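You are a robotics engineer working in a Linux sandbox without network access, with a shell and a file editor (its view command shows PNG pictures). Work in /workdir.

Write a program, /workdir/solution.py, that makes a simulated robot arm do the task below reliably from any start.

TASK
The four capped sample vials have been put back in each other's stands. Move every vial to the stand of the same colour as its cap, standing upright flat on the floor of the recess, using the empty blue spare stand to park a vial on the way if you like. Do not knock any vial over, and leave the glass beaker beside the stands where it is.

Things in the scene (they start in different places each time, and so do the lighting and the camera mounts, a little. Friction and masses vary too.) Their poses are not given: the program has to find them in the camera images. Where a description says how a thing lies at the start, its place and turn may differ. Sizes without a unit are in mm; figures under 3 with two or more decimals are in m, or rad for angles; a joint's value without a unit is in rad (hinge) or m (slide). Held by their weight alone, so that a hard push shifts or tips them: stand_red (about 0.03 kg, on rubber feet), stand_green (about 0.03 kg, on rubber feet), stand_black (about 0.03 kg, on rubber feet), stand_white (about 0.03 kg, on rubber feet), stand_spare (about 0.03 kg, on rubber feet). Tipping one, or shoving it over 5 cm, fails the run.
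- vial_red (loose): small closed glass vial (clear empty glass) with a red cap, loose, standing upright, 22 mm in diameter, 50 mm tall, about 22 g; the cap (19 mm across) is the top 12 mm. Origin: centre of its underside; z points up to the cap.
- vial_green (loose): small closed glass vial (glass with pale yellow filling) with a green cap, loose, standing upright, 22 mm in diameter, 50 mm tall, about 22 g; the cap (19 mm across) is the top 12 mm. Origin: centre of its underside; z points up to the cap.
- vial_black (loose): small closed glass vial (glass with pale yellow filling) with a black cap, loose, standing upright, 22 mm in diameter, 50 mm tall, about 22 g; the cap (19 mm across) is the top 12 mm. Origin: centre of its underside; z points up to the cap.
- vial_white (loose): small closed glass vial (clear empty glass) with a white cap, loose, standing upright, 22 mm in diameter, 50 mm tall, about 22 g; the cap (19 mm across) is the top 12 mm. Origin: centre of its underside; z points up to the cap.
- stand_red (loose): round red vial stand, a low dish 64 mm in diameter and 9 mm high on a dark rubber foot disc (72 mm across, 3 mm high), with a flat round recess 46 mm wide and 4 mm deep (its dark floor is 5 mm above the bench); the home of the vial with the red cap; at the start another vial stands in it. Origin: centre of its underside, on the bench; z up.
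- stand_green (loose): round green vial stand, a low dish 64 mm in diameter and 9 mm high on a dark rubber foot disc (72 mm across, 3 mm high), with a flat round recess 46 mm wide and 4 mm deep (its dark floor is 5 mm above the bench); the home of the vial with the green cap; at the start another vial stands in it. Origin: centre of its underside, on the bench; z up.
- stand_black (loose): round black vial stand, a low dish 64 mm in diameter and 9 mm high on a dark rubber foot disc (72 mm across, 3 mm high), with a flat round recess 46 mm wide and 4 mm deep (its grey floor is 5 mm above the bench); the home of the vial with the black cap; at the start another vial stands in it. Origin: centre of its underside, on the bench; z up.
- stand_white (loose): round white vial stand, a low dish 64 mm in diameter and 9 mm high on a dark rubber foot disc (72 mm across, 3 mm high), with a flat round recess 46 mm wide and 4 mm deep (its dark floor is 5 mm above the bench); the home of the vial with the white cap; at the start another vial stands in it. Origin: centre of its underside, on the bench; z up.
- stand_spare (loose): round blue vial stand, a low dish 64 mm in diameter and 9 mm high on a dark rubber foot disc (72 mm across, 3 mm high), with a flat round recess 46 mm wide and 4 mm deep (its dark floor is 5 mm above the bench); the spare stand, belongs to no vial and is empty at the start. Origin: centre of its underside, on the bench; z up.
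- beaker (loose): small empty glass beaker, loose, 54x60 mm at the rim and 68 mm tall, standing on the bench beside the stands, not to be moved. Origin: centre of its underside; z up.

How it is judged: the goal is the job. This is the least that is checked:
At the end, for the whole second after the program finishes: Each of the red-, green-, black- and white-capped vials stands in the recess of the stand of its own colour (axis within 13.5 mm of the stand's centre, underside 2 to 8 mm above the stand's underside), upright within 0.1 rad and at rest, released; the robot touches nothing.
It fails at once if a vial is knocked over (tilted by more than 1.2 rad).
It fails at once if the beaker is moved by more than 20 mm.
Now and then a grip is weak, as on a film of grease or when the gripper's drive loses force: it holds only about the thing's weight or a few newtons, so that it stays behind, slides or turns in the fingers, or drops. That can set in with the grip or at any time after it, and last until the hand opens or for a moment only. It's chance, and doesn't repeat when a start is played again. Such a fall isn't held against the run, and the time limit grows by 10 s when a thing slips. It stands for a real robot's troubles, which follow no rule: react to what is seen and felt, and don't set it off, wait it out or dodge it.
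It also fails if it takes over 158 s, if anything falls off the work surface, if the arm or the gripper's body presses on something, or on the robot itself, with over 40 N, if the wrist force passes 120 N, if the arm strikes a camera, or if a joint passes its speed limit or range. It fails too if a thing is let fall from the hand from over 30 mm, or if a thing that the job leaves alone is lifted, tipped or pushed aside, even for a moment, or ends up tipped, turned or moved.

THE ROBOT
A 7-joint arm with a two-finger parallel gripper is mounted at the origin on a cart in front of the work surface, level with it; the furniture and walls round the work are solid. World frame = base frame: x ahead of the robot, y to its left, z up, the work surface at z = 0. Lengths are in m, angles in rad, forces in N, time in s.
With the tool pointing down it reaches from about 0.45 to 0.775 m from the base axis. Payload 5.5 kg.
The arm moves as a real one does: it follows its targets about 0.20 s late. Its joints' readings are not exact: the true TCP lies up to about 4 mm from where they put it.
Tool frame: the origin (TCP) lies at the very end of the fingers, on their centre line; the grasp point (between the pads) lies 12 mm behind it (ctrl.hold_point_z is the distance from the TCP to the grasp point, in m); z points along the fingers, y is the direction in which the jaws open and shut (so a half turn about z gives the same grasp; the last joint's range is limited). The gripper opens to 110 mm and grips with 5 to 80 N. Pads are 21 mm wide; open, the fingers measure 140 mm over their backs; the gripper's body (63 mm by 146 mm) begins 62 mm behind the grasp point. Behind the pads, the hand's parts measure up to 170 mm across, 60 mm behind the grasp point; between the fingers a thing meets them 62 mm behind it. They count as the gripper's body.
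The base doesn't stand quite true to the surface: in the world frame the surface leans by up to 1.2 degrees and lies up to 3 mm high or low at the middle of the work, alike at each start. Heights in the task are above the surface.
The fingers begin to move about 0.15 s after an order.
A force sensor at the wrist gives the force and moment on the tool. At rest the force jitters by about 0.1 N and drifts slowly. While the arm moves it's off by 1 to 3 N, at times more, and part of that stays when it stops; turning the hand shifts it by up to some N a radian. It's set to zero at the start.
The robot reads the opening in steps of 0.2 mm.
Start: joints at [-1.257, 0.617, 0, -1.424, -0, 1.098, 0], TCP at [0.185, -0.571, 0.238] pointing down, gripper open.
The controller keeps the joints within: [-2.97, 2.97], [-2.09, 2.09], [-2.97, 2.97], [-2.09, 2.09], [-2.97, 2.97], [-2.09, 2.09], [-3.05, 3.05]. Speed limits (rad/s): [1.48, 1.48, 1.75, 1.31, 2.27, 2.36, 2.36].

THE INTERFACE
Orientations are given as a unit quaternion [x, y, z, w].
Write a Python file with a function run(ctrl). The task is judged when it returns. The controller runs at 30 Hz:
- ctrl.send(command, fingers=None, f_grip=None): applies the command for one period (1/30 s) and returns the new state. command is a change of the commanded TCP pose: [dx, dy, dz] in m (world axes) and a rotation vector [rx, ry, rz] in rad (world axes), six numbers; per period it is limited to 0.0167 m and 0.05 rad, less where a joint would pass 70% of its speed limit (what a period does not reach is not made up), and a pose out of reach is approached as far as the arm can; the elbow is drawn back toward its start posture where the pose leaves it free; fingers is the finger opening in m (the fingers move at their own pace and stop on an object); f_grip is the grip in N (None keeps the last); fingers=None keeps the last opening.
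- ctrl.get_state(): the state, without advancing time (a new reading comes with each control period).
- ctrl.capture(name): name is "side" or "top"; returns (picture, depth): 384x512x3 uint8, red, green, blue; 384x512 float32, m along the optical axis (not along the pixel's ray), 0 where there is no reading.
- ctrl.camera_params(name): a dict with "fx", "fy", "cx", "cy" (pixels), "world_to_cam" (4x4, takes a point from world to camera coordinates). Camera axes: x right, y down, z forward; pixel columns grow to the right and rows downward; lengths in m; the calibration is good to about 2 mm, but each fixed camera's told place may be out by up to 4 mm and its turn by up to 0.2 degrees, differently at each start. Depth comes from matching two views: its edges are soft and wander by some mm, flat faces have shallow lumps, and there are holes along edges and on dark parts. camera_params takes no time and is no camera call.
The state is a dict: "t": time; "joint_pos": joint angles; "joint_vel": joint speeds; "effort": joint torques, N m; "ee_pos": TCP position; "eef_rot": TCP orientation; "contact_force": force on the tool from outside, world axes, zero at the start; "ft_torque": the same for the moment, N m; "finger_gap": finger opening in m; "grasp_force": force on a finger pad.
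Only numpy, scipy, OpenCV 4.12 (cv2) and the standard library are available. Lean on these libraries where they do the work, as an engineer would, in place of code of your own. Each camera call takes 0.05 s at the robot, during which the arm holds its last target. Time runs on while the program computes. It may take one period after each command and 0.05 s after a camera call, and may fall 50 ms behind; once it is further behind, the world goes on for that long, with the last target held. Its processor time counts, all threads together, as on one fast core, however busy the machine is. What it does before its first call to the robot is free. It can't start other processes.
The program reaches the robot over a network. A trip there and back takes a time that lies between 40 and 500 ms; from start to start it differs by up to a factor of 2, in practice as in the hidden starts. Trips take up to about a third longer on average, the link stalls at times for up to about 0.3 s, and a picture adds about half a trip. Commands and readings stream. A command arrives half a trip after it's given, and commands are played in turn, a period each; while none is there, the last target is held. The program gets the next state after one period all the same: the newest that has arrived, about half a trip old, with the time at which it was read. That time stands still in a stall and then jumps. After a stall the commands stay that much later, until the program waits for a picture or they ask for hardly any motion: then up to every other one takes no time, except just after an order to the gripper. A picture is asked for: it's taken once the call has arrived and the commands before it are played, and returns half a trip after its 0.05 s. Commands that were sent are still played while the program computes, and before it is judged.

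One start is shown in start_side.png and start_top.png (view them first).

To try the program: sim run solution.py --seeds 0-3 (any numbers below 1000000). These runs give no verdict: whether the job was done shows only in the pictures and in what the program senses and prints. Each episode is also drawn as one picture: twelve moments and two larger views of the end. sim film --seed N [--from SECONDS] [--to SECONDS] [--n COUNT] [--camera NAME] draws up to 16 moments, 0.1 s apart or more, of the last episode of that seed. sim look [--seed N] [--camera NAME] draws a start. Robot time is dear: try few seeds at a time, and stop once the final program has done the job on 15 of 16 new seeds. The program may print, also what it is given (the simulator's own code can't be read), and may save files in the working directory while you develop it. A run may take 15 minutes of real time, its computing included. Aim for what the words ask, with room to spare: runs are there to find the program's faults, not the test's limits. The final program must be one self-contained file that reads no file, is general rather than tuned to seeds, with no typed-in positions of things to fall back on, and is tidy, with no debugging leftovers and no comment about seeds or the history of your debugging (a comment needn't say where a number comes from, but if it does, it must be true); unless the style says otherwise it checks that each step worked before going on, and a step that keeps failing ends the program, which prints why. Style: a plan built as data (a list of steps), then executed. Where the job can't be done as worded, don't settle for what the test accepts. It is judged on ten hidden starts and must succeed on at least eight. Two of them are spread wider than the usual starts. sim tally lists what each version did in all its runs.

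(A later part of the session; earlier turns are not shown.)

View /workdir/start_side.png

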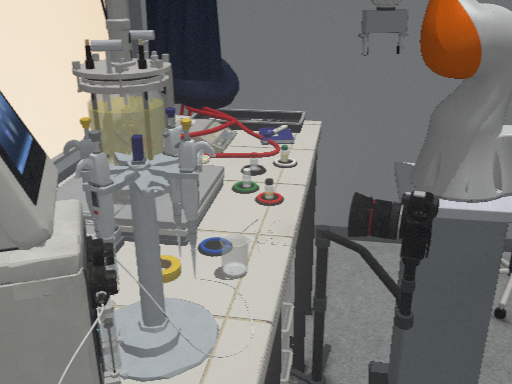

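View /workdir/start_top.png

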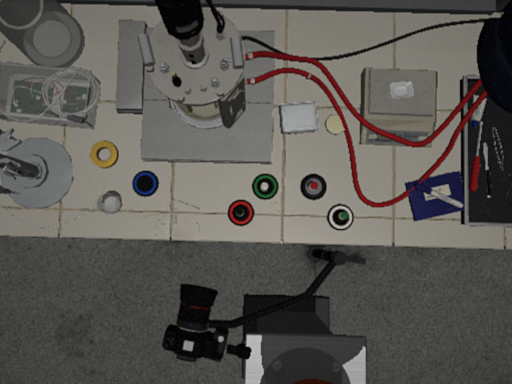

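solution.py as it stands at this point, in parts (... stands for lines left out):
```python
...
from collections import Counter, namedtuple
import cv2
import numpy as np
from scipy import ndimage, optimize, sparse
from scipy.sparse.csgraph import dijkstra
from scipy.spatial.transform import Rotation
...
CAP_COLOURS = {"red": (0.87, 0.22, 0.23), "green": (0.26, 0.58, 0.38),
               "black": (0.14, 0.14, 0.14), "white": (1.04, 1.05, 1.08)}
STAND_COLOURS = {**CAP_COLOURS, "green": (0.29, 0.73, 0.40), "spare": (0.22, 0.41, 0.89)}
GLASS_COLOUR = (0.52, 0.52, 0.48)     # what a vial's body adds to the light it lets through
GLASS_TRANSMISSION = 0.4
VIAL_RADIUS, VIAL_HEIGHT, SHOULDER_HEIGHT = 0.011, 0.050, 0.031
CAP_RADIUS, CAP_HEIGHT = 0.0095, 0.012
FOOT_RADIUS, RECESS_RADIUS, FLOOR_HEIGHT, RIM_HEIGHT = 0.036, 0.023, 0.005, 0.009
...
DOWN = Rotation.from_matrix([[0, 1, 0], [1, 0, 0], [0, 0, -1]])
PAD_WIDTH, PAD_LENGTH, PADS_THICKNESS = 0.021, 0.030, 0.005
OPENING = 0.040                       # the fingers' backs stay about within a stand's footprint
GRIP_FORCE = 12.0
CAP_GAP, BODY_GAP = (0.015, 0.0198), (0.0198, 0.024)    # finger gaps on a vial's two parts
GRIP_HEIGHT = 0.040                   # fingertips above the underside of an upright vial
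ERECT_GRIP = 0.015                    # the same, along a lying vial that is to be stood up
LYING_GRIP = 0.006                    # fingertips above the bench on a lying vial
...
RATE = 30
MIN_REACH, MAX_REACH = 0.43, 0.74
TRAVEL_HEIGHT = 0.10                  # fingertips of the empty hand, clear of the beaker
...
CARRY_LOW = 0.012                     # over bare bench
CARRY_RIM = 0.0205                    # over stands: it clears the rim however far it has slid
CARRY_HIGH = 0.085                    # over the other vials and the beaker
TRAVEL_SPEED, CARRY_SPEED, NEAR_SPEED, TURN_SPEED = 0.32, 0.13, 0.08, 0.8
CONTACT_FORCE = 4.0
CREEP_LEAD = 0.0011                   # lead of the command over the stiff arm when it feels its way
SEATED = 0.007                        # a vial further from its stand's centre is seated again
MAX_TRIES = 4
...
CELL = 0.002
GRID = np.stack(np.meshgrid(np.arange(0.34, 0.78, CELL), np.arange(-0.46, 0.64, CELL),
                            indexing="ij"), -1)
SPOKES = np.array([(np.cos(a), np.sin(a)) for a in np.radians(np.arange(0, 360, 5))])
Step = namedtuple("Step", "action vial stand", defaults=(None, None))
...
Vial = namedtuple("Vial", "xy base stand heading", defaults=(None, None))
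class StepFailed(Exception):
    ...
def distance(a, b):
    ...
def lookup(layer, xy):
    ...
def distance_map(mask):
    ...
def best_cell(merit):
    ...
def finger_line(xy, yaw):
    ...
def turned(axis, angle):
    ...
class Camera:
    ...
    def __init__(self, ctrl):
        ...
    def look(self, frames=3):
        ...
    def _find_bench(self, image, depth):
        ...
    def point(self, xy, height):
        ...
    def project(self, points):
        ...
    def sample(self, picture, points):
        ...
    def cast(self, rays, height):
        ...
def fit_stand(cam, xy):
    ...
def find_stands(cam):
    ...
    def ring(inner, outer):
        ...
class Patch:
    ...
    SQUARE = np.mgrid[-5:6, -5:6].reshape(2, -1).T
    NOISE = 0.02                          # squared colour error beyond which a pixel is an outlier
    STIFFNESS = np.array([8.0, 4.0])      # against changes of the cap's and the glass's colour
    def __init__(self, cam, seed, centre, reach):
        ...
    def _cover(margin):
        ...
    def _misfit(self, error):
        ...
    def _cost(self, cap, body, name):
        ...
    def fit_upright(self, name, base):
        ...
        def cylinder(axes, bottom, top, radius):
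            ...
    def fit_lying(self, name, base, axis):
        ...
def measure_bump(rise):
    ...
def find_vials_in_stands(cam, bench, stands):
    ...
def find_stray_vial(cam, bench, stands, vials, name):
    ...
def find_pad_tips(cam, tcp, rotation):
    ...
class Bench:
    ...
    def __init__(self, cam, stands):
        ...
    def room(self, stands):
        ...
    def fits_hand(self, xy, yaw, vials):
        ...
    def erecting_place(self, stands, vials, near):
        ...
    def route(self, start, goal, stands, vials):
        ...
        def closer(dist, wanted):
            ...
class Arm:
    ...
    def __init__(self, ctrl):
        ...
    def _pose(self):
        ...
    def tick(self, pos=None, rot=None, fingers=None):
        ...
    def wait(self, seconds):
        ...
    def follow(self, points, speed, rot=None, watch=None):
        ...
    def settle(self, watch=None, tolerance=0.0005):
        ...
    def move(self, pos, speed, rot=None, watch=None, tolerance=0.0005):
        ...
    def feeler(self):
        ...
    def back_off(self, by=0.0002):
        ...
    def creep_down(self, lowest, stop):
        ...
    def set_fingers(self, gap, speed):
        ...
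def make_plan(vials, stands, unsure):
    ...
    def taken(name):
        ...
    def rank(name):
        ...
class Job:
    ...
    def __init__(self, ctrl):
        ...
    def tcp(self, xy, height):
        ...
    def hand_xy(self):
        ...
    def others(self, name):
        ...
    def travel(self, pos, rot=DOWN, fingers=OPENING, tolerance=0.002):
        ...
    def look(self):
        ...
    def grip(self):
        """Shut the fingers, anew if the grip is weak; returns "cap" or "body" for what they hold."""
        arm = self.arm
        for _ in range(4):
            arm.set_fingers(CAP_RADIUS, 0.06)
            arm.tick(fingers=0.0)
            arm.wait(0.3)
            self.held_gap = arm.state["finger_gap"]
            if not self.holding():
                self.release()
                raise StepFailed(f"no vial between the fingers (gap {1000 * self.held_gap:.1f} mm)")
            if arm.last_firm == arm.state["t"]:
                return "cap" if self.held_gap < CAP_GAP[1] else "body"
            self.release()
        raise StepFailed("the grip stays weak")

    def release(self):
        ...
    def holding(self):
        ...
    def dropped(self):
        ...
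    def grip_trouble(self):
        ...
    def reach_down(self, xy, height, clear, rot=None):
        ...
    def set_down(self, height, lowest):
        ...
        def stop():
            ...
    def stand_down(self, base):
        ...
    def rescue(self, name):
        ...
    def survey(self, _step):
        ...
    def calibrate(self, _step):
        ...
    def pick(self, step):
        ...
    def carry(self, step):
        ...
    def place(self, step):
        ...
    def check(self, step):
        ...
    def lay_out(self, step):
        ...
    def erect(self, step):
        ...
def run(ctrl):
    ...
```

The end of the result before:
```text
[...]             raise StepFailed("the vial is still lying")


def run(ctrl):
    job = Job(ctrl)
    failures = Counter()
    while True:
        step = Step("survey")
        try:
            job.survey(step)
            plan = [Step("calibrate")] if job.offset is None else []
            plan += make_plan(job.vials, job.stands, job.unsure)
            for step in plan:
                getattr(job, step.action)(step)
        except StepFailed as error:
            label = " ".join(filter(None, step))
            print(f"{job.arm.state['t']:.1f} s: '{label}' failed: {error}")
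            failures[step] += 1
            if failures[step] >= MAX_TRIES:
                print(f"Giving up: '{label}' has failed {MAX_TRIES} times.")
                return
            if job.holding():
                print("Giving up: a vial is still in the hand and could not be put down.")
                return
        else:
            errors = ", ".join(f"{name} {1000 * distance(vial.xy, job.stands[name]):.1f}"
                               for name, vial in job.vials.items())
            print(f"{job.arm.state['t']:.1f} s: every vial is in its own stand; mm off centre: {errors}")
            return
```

```bash
cd /workdir; python3 - <<'E'
s=open('solution.py').read()
a='''            arm.wait(0.3)
            self.held_gap'''
assert s.count(a)==1
s=s.replace(a,'''            for _ in range(RATE):
                if arm.state["grasp_force"] > 0 or self.dropped():
                    break
                arm.tick()
            arm.wait(0.25)
            self.held_gap''')
open('solution.py','w').write(s)
E
sim run solution.py --seeds 100-107
```

```text
seed 100: ran (78.03 s, 2.0 s of it while the program computed)
  peaks (forces smoothed over 0.04 s; joint_speed as a share of its limit): {'wrist_N': 12.89, 'joint_speed': 0.7}
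  printed:
    76.1 s: every vial is in its own stand; mm off centre: red 1.2, green 1.2, black 2.1, white 0.5
seed 101: ran (84.68 s, 2.47 s of it while the program computed)
  peaks (forces smoothed over 0.04 s; joint_speed as a share of its limit): {'wrist_N': 13.06, 'joint_speed': 0.43}
  printed:
    82.7 s: every vial is in its own stand; mm off centre: red 1.9, green 1.6, black 0.7, white 1.9
seed 102: ran (72.2 s, 2.1 s of it while the program computed)
  peaks (forces smoothed over 0.04 s; joint_speed as a share of its limit): {'wrist_N': 12.58, 'joint_speed': 0.7}
  printed:
    70.2 s: every vial is in its own stand; mm off centre: red 1.5, green 0.4, black 1.2, white 1.5
seed 103: ran (93.83 s, 2.42 s of it while the program computed)
  peaks (forces smoothed over 0.04 s; joint_speed as a share of its limit): {'wrist_N': 13.44, 'joint_speed': 0.53}
  printed:
    91.9 s: every vial is in its own stand; mm off centre: red 3.3, green 2.7, black 1.1, white 1.5
seed 104: ran (69.05 s, 2.07 s of it while the program computed)
  peaks (forces smoothed over 0.04 s; joint_speed as a share of its limit): {'wrist_N': 14.6, 'joint_speed': 0.7}
  printed:
    67.1 s: every vial is in its own stand; mm off centre: red 0.6, green 1.3, black 1.8, white 0.9
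seed 105: ran (87.19 s, 2.32 s of it while the program computed)
  peaks (forces smoothed over 0.04 s; joint_speed as a share of its limit): {'wrist_N': 17.21, 'joint_speed': 0.48}
  printed:
    85.2 s: every vial is in its own stand; mm off centre: red 1.0, green 0.6, black 1.8, white 0.4
seed 106: ran (98.94 s, 2.58 s of it while the program computed)
  peaks (forces smoothed over 0.04 s; joint_speed as a share of its limit): {'wrist_N': 12.94, 'joint_speed': 0.55}
  printed:
    12.7 s: 'carry white spare' failed: the grip has gone weak
    97.0 s: every vial is in its own stand; mm off centre: red 0.7, green 1.2, black 1.1, white 1.4
seed 107: ran (86.98 s, 2.36 s of it while the program computed)
  peaks (forces smoothed over 0.04 s; joint_speed as a share of its limit): {'wrist_N': 13.71, 'joint_speed': 0.7}
  printed:
    84.9 s: every vial is in its own stand; mm off centre: red 0.8, green 0.9, black 2.3, white 1.8
seed 100 drawn, picture: /workdir/pics/film_86_100.png
seed 101 drawn, picture: /workdir/pics/film_86_101.png
seed 102 drawn, picture: /workdir/pics/film_86_102.png
seed 103 drawn, picture: /workdir/pics/film_86_103.png
seed 104 drawn, picture: /workdir/pics/film_86_104.png
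seed 105 drawn, picture: /workdir/pics/film_86_105.png
seed 106 drawn, picture: /workdir/pics/film_86_106.png
seed 107 drawn, picture: /workdir/pics/film_86_107.png
8 run
```

```bash
cd /workdir; sim run solution.py --seeds 108-115 | grep -v drawn; python3 - <<'E'
import cv2,glob,numpy as np
T=[]
for s in range(100,116):
    im=cv2.imread(sorted(glob.glob('pics/film_*_%d.png'%s))[-1])
    a=cv2.resize(im[850:965,110:510],None,fx=1.55,fy=1.55,interpolation=cv2.INTER_CUBIC)
    b=im[830:1010,810:990];b=cv2.resize(b,(a.shape[0]*3//2,a.shape[0]*3//2),interpolation=cv2.INTER_CUBIC)
    t=np.zeros((b.shape[0],a.shape[1]+b.shape[1],3),'u1');t[:a.shape[0],:a.shape[1]]=a;t[:,a.shape[1]:]=b
    cv2.putText(t,str(s),(5,220),0,1,(0,255,255),2);T.append(t)
for k in(0,1): cv2.imwrite('pics/end%d.png'%k,np.vstack([np.hstack(T[i:i+2]) for i in range(8*k,8*k+8,2)]))
E
```

View /workdir/pics/end0.png

View /workdir/pics/end1.png

```text
seed 108: ran (73.97 s, 2.05 s of it while the program computed)
  peaks (forces smoothed over 0.04 s; joint_speed as a share of its limit): {'wrist_N': 14.18, 'joint_speed': 0.67}
  printed:
    71.9 s: every vial is in its own stand; mm off centre: red 2.3, green 1.0, black 0.5, white 0.6
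seed 109: ran (76.25 s, 2.0 s of it while the program computed)
  peaks (forces smoothed over 0.04 s; joint_speed as a share of its limit): {'wrist_N': 14.59, 'joint_speed': 0.64}
  printed:
    74.2 s: every vial is in its own stand; mm off centre: red 0.7, green 3.4, black 1.1, white 1.4
seed 110: ran (71.65 s, 1.93 s of it while the program computed)
  peaks (forces smoothed over 0.04 s; joint_speed as a share of its limit): {'wrist_N': 15.63, 'joint_speed': 0.51}
  printed:
    69.7 s: every vial is in its own stand; mm off centre: red 1.2, green 1.6, black 0.5, white 1.7
seed 111: ran (89.85 s, 2.34 s of it while the program computed)
  peaks (forces smoothed over 0.04 s; joint_speed as a share of its limit): {'wrist_N': 14.04, 'joint_speed': 0.54}
  printed:
    87.9 s: every vial is in its own stand; mm off centre: red 1.8, green 1.7, black 1.0, white 1.4
seed 112: ran (75.57 s, 1.95 s of it while the program computed)
  peaks (forces smoothed over 0.04 s; joint_speed as a share of its limit): {'wrist_N': 14.11, 'joint_speed': 0.58}
  printed:
    73.6 s: every vial is in its own stand; mm off centre: red 2.4, green 2.9, black 0.9, white 0.4
seed 113: ran (75.46 s, 1.95 s of it while the program computed)
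  peaks (forces smoothed over 0.04 s; joint_speed as a share of its limit): {'wrist_N': 13.15, 'joint_speed': 0.47}
  printed:
    73.5 s: every vial is in its own stand; mm off centre: red 1.4, green 1.7, black 1.0, white 1.1
seed 114: ran (71.01 s, 1.99 s of it while the program computed)
  peaks (forces smoothed over 0.04 s; joint_speed as a share of its limit): {'wrist_N': 13.41, 'joint_speed': 0.58}
  printed:
    69.0 s: every vial is in its own stand; mm off centre: red 0.5, green 1.3, black 2.9, white 0.8
seed 115: ran (89.98 s, 2.35 s of it while the program computed)
  peaks (forces smoothed over 0.04 s; joint_speed as a share of its limit): {'wrist_N': 16.31, 'joint_speed': 0.55}
  printed:
    88.0 s: every vial is in its own stand; mm off centre: red 0.3, green 1.2, black 0.8, white 0.5
8 run
```

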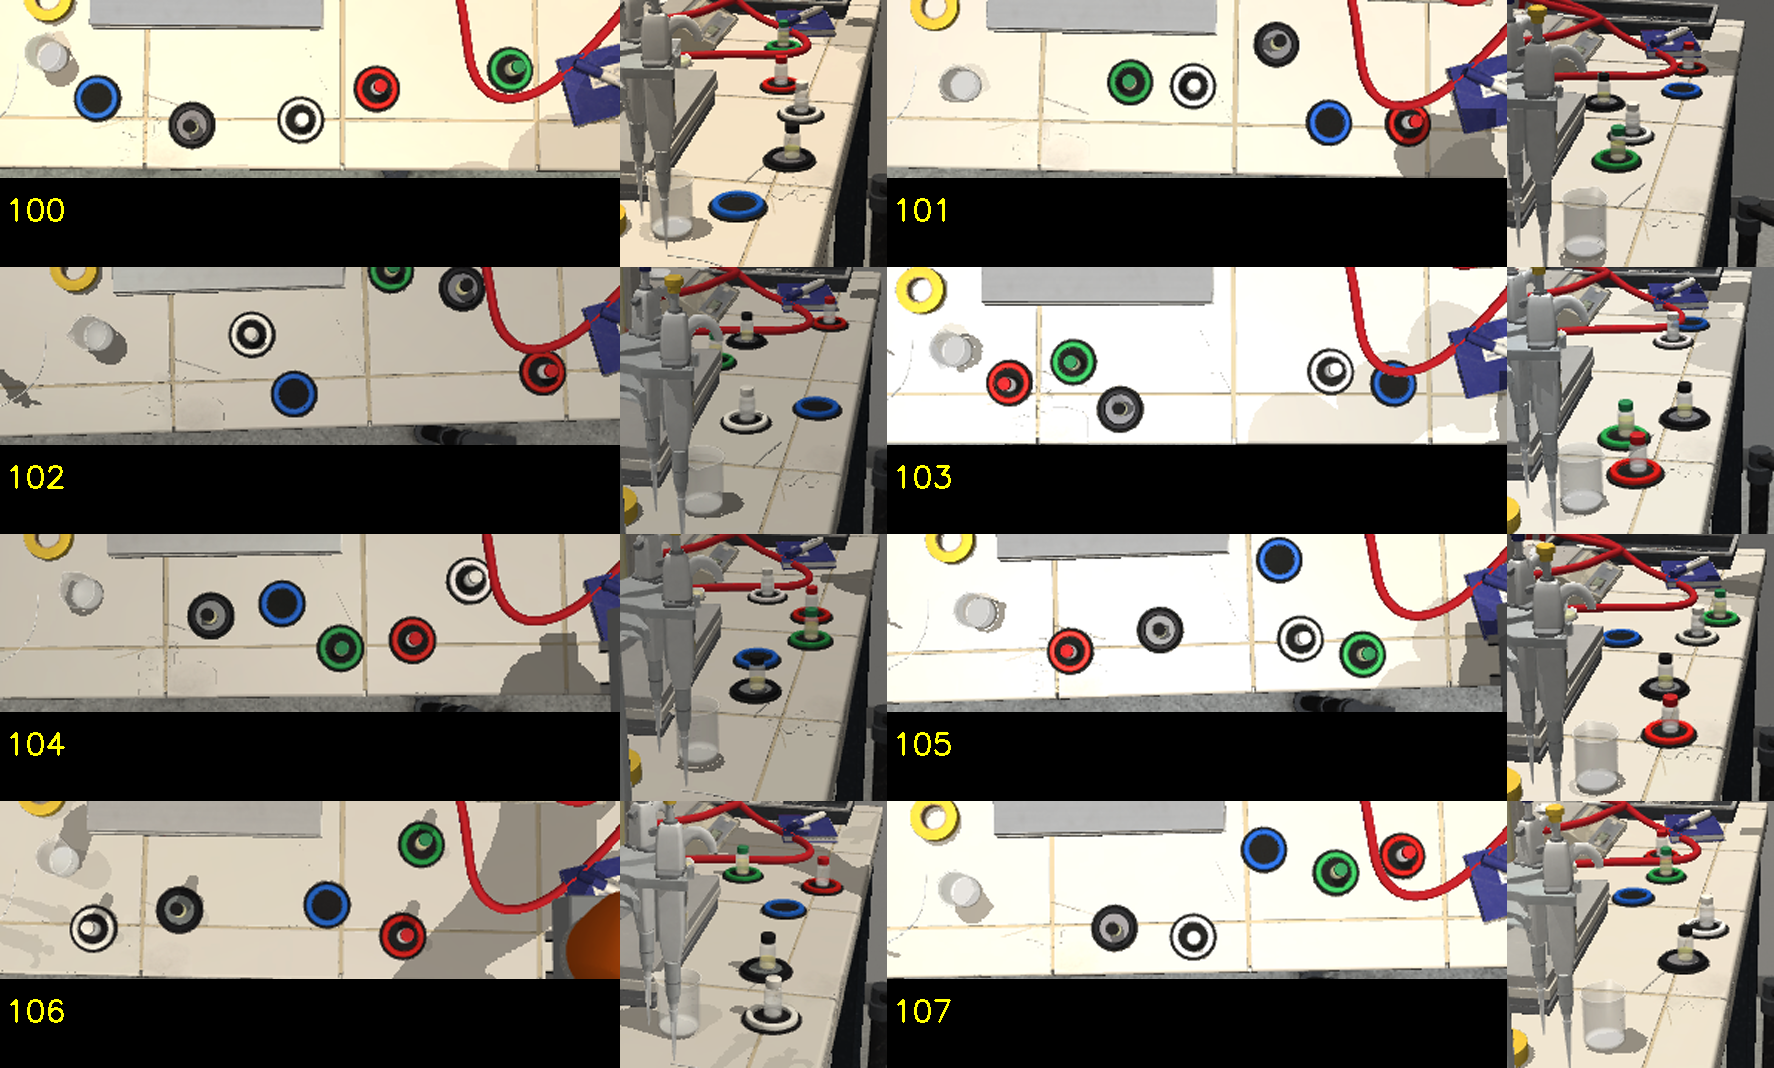

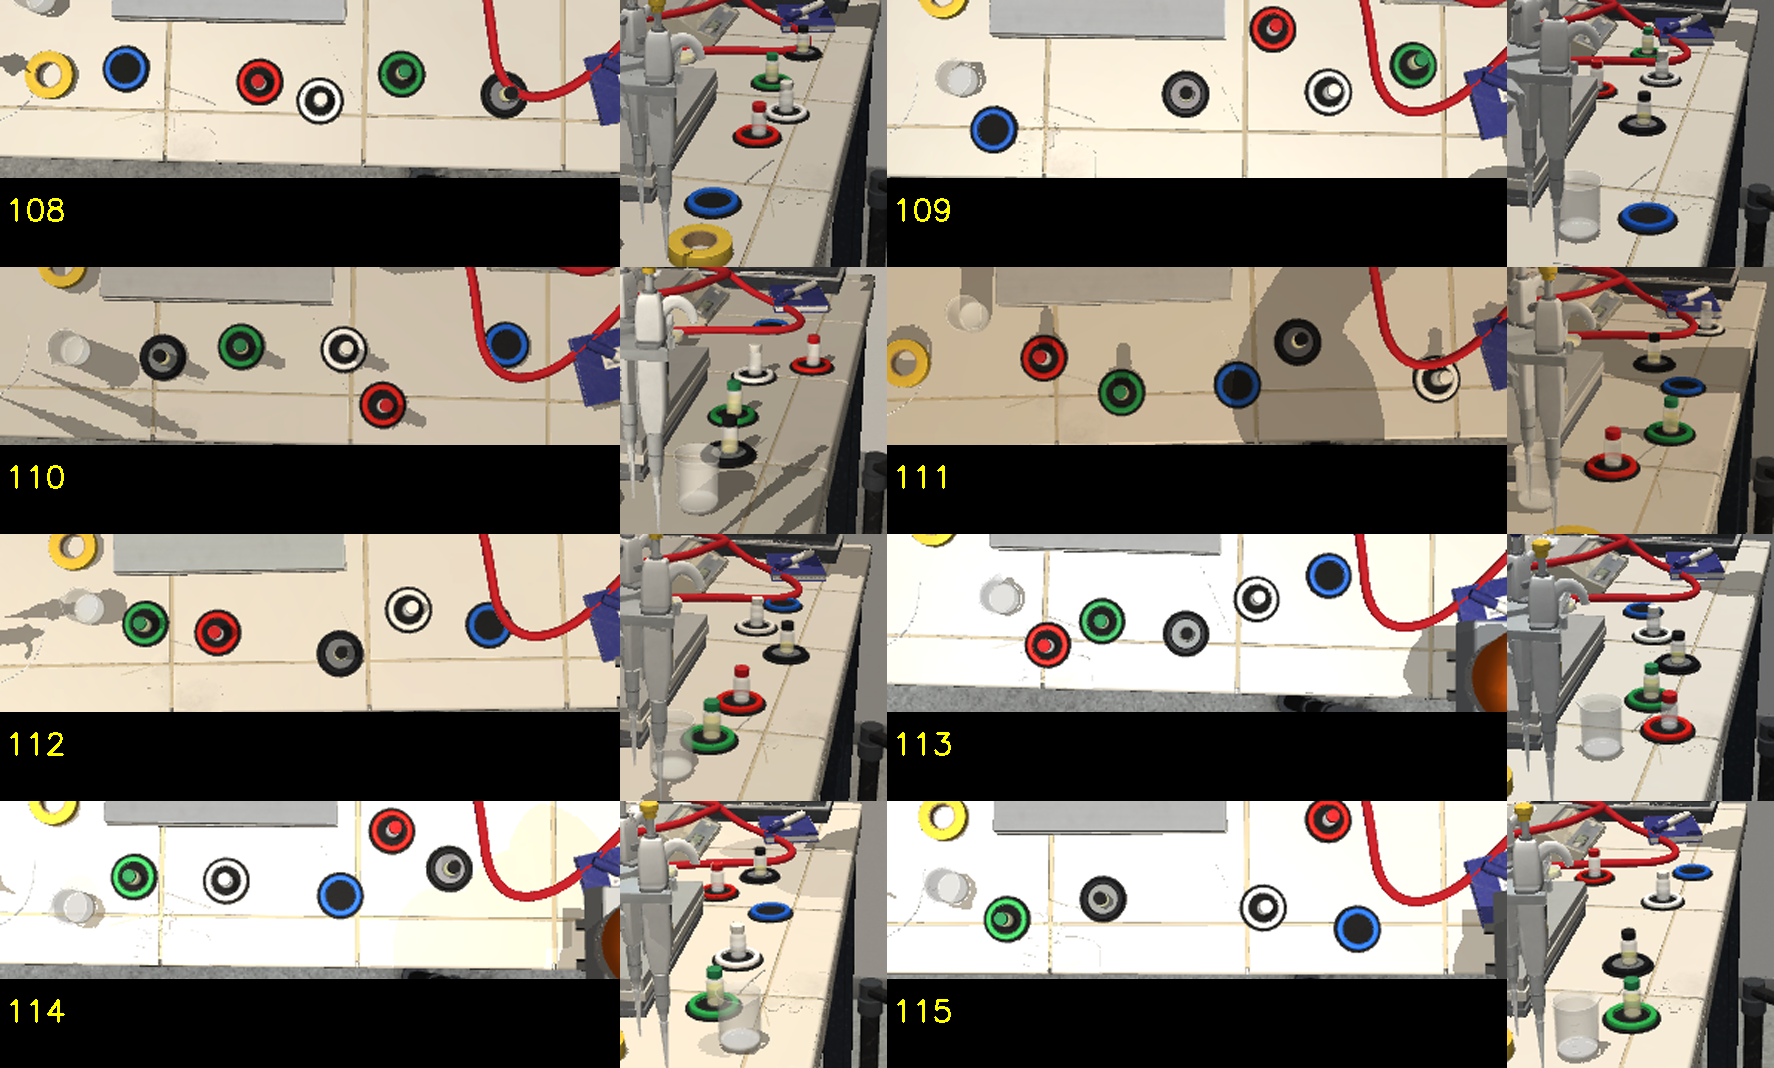

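View /workdir/pics/film_94_108.png

```bash
cd /workdir; ls pics/film_*_108.png; sim tally | tail -30; grep -n -i -E "seed|debug|open\(|pickle" solution.py | head -20; mkdir -p dev; mv dbg.py ex2.py explore.py fin.py grab.py lg.py off*.py proto*.py st*.py sv.py tail_*.py v?.py viz*.py data dev/; ls
```

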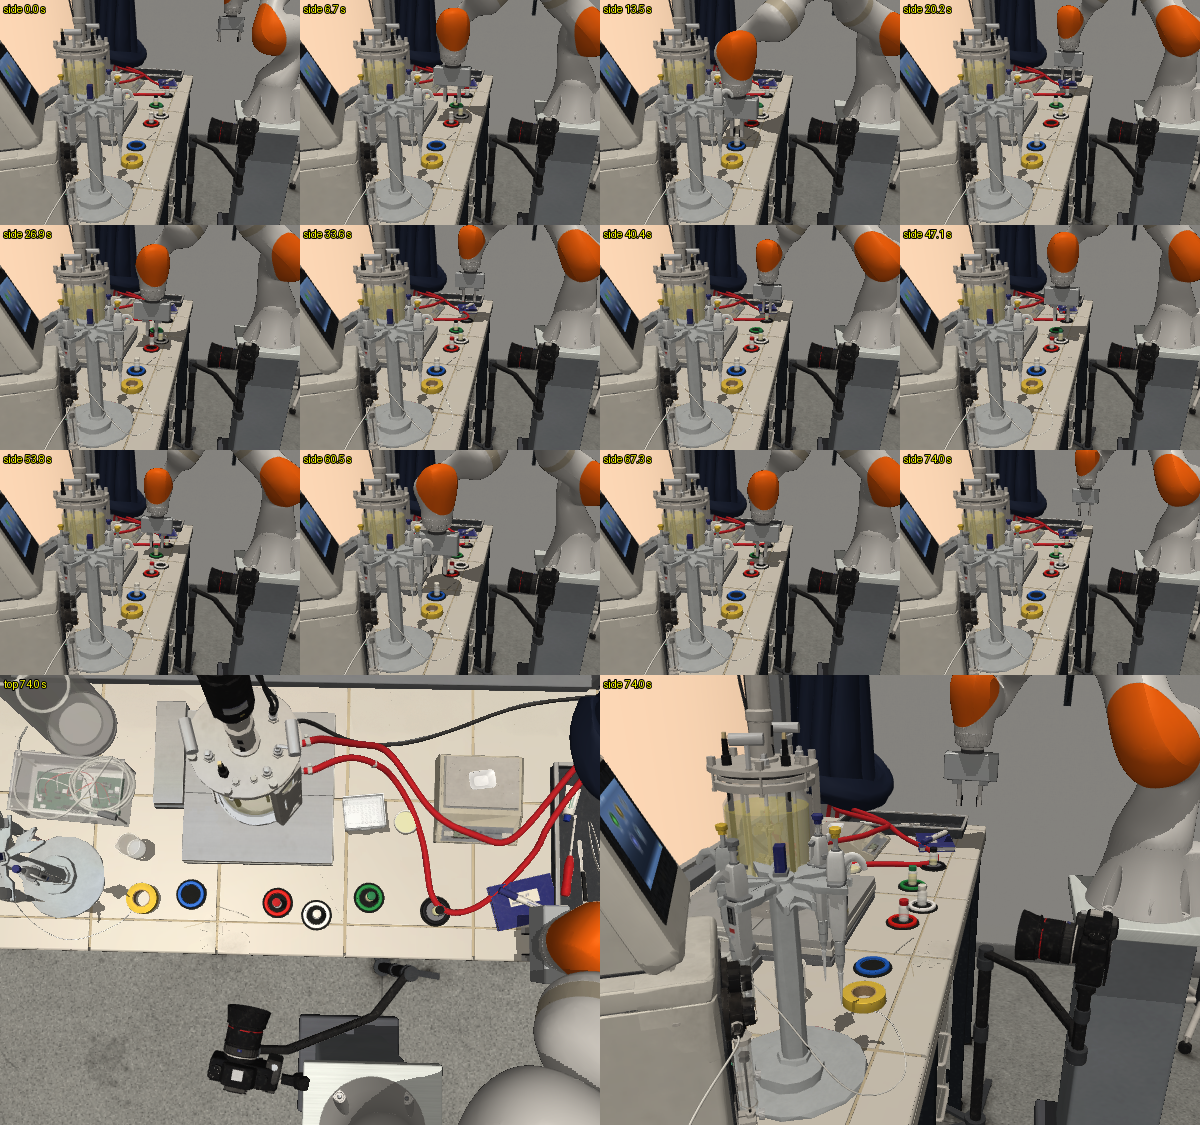

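```text
pics/film_94_108.png
versions 1-5: 37 runs
version 6, dbg.py: 4 runs, on seeds 0-3; peak wrist force 25 N, highest fall 0 mm, largest shift of a thing to be left alone 0 mm
version 7, dbg.py: 8 runs, on seeds 4-11; peak wrist force 25 N, highest fall 0 mm, largest shift of a thing to be left alone 0 mm
version 8, dbg.py: 1 runs, on seeds 4; peak wrist force 2 N, highest fall 6 mm, largest shift of a thing to be left alone 0 mm
version 9, dbg.py: 4 runs, on seeds 12-15; peak wrist force 25 N, highest fall 738 mm, largest shift of a thing to be left alone 0 mm
version 10, dbg.py: 4 runs, on seeds 16-19; peak wrist force 3 N, highest fall 0 mm, largest shift of a thing to be left alone 0 mm
version 11, dbg.py: 4 runs, on seeds 16-19; peak wrist force 130 N, highest fall 17 mm, largest shift of a thing to be left alone 12 mm
version 12, dbg.py: 2 runs, on seeds 20-21; peak wrist force 16 N, highest fall 0 mm, largest shift of a thing to be left alone 0 mm
version 13, dbg.py: 4 runs, on seeds 16-19; peak wrist force 22 N, highest fall 19 mm, largest shift of a thing to be left alone 0 mm
version 14, dbg.py: 3 runs, on seeds 22-24; peak wrist force 17 N, highest fall 844 mm, largest shift of a thing to be left alone 0 mm
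version 15, dbg.py: 3 runs, on seeds 22-24; peak wrist force 3 N, highest fall 10 mm, largest shift of a thing to be left alone 0 mm
version 16, dbg.py: 4 runs, on seeds 25-28; peak wrist force 17 N, highest fall 16 mm, largest shift of a thing to be left alone 0 mm
version 17, solution.py as it stands: 16 runs, on seeds 100-115; peak wrist force 17 N, highest fall 0 mm, largest shift of a thing to be left alone 0 mm
201:    """The pixels round `seed`, to which drawings of a vial are fitted.
209:    def __init__(self, cam, seed, centre, reach):
210:        self.cam, self.seed = cam, seed
211:        u, v = np.round(cam.project(cam.point(seed, 0.025))).astype(int)
247:        xy = self.seed
252:            cost += (distance(axes, self.seed) / 0.003) ** 2
258:        middles = self.seed + 0.0016 * self.SQUARE
268:                cost = (self._cost(cap, body, name) + (distance(middles, self.seed) / 0.003) ** 2
315:    seed = best_cell(ndimage.gaussian_filter(rise, 3))
316:    rise[distance(GRID, seed) > 0.04] = 0
326:        seed = cam.cast(cam.point(middle, 0.02) - cam.pos, base + 0.04)
327:        return Vial(Patch(cam, seed, centre, 12).fit_upright(name, base)[1], base)
dev
pics
solution.py
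start_side.png
start_top.png
```

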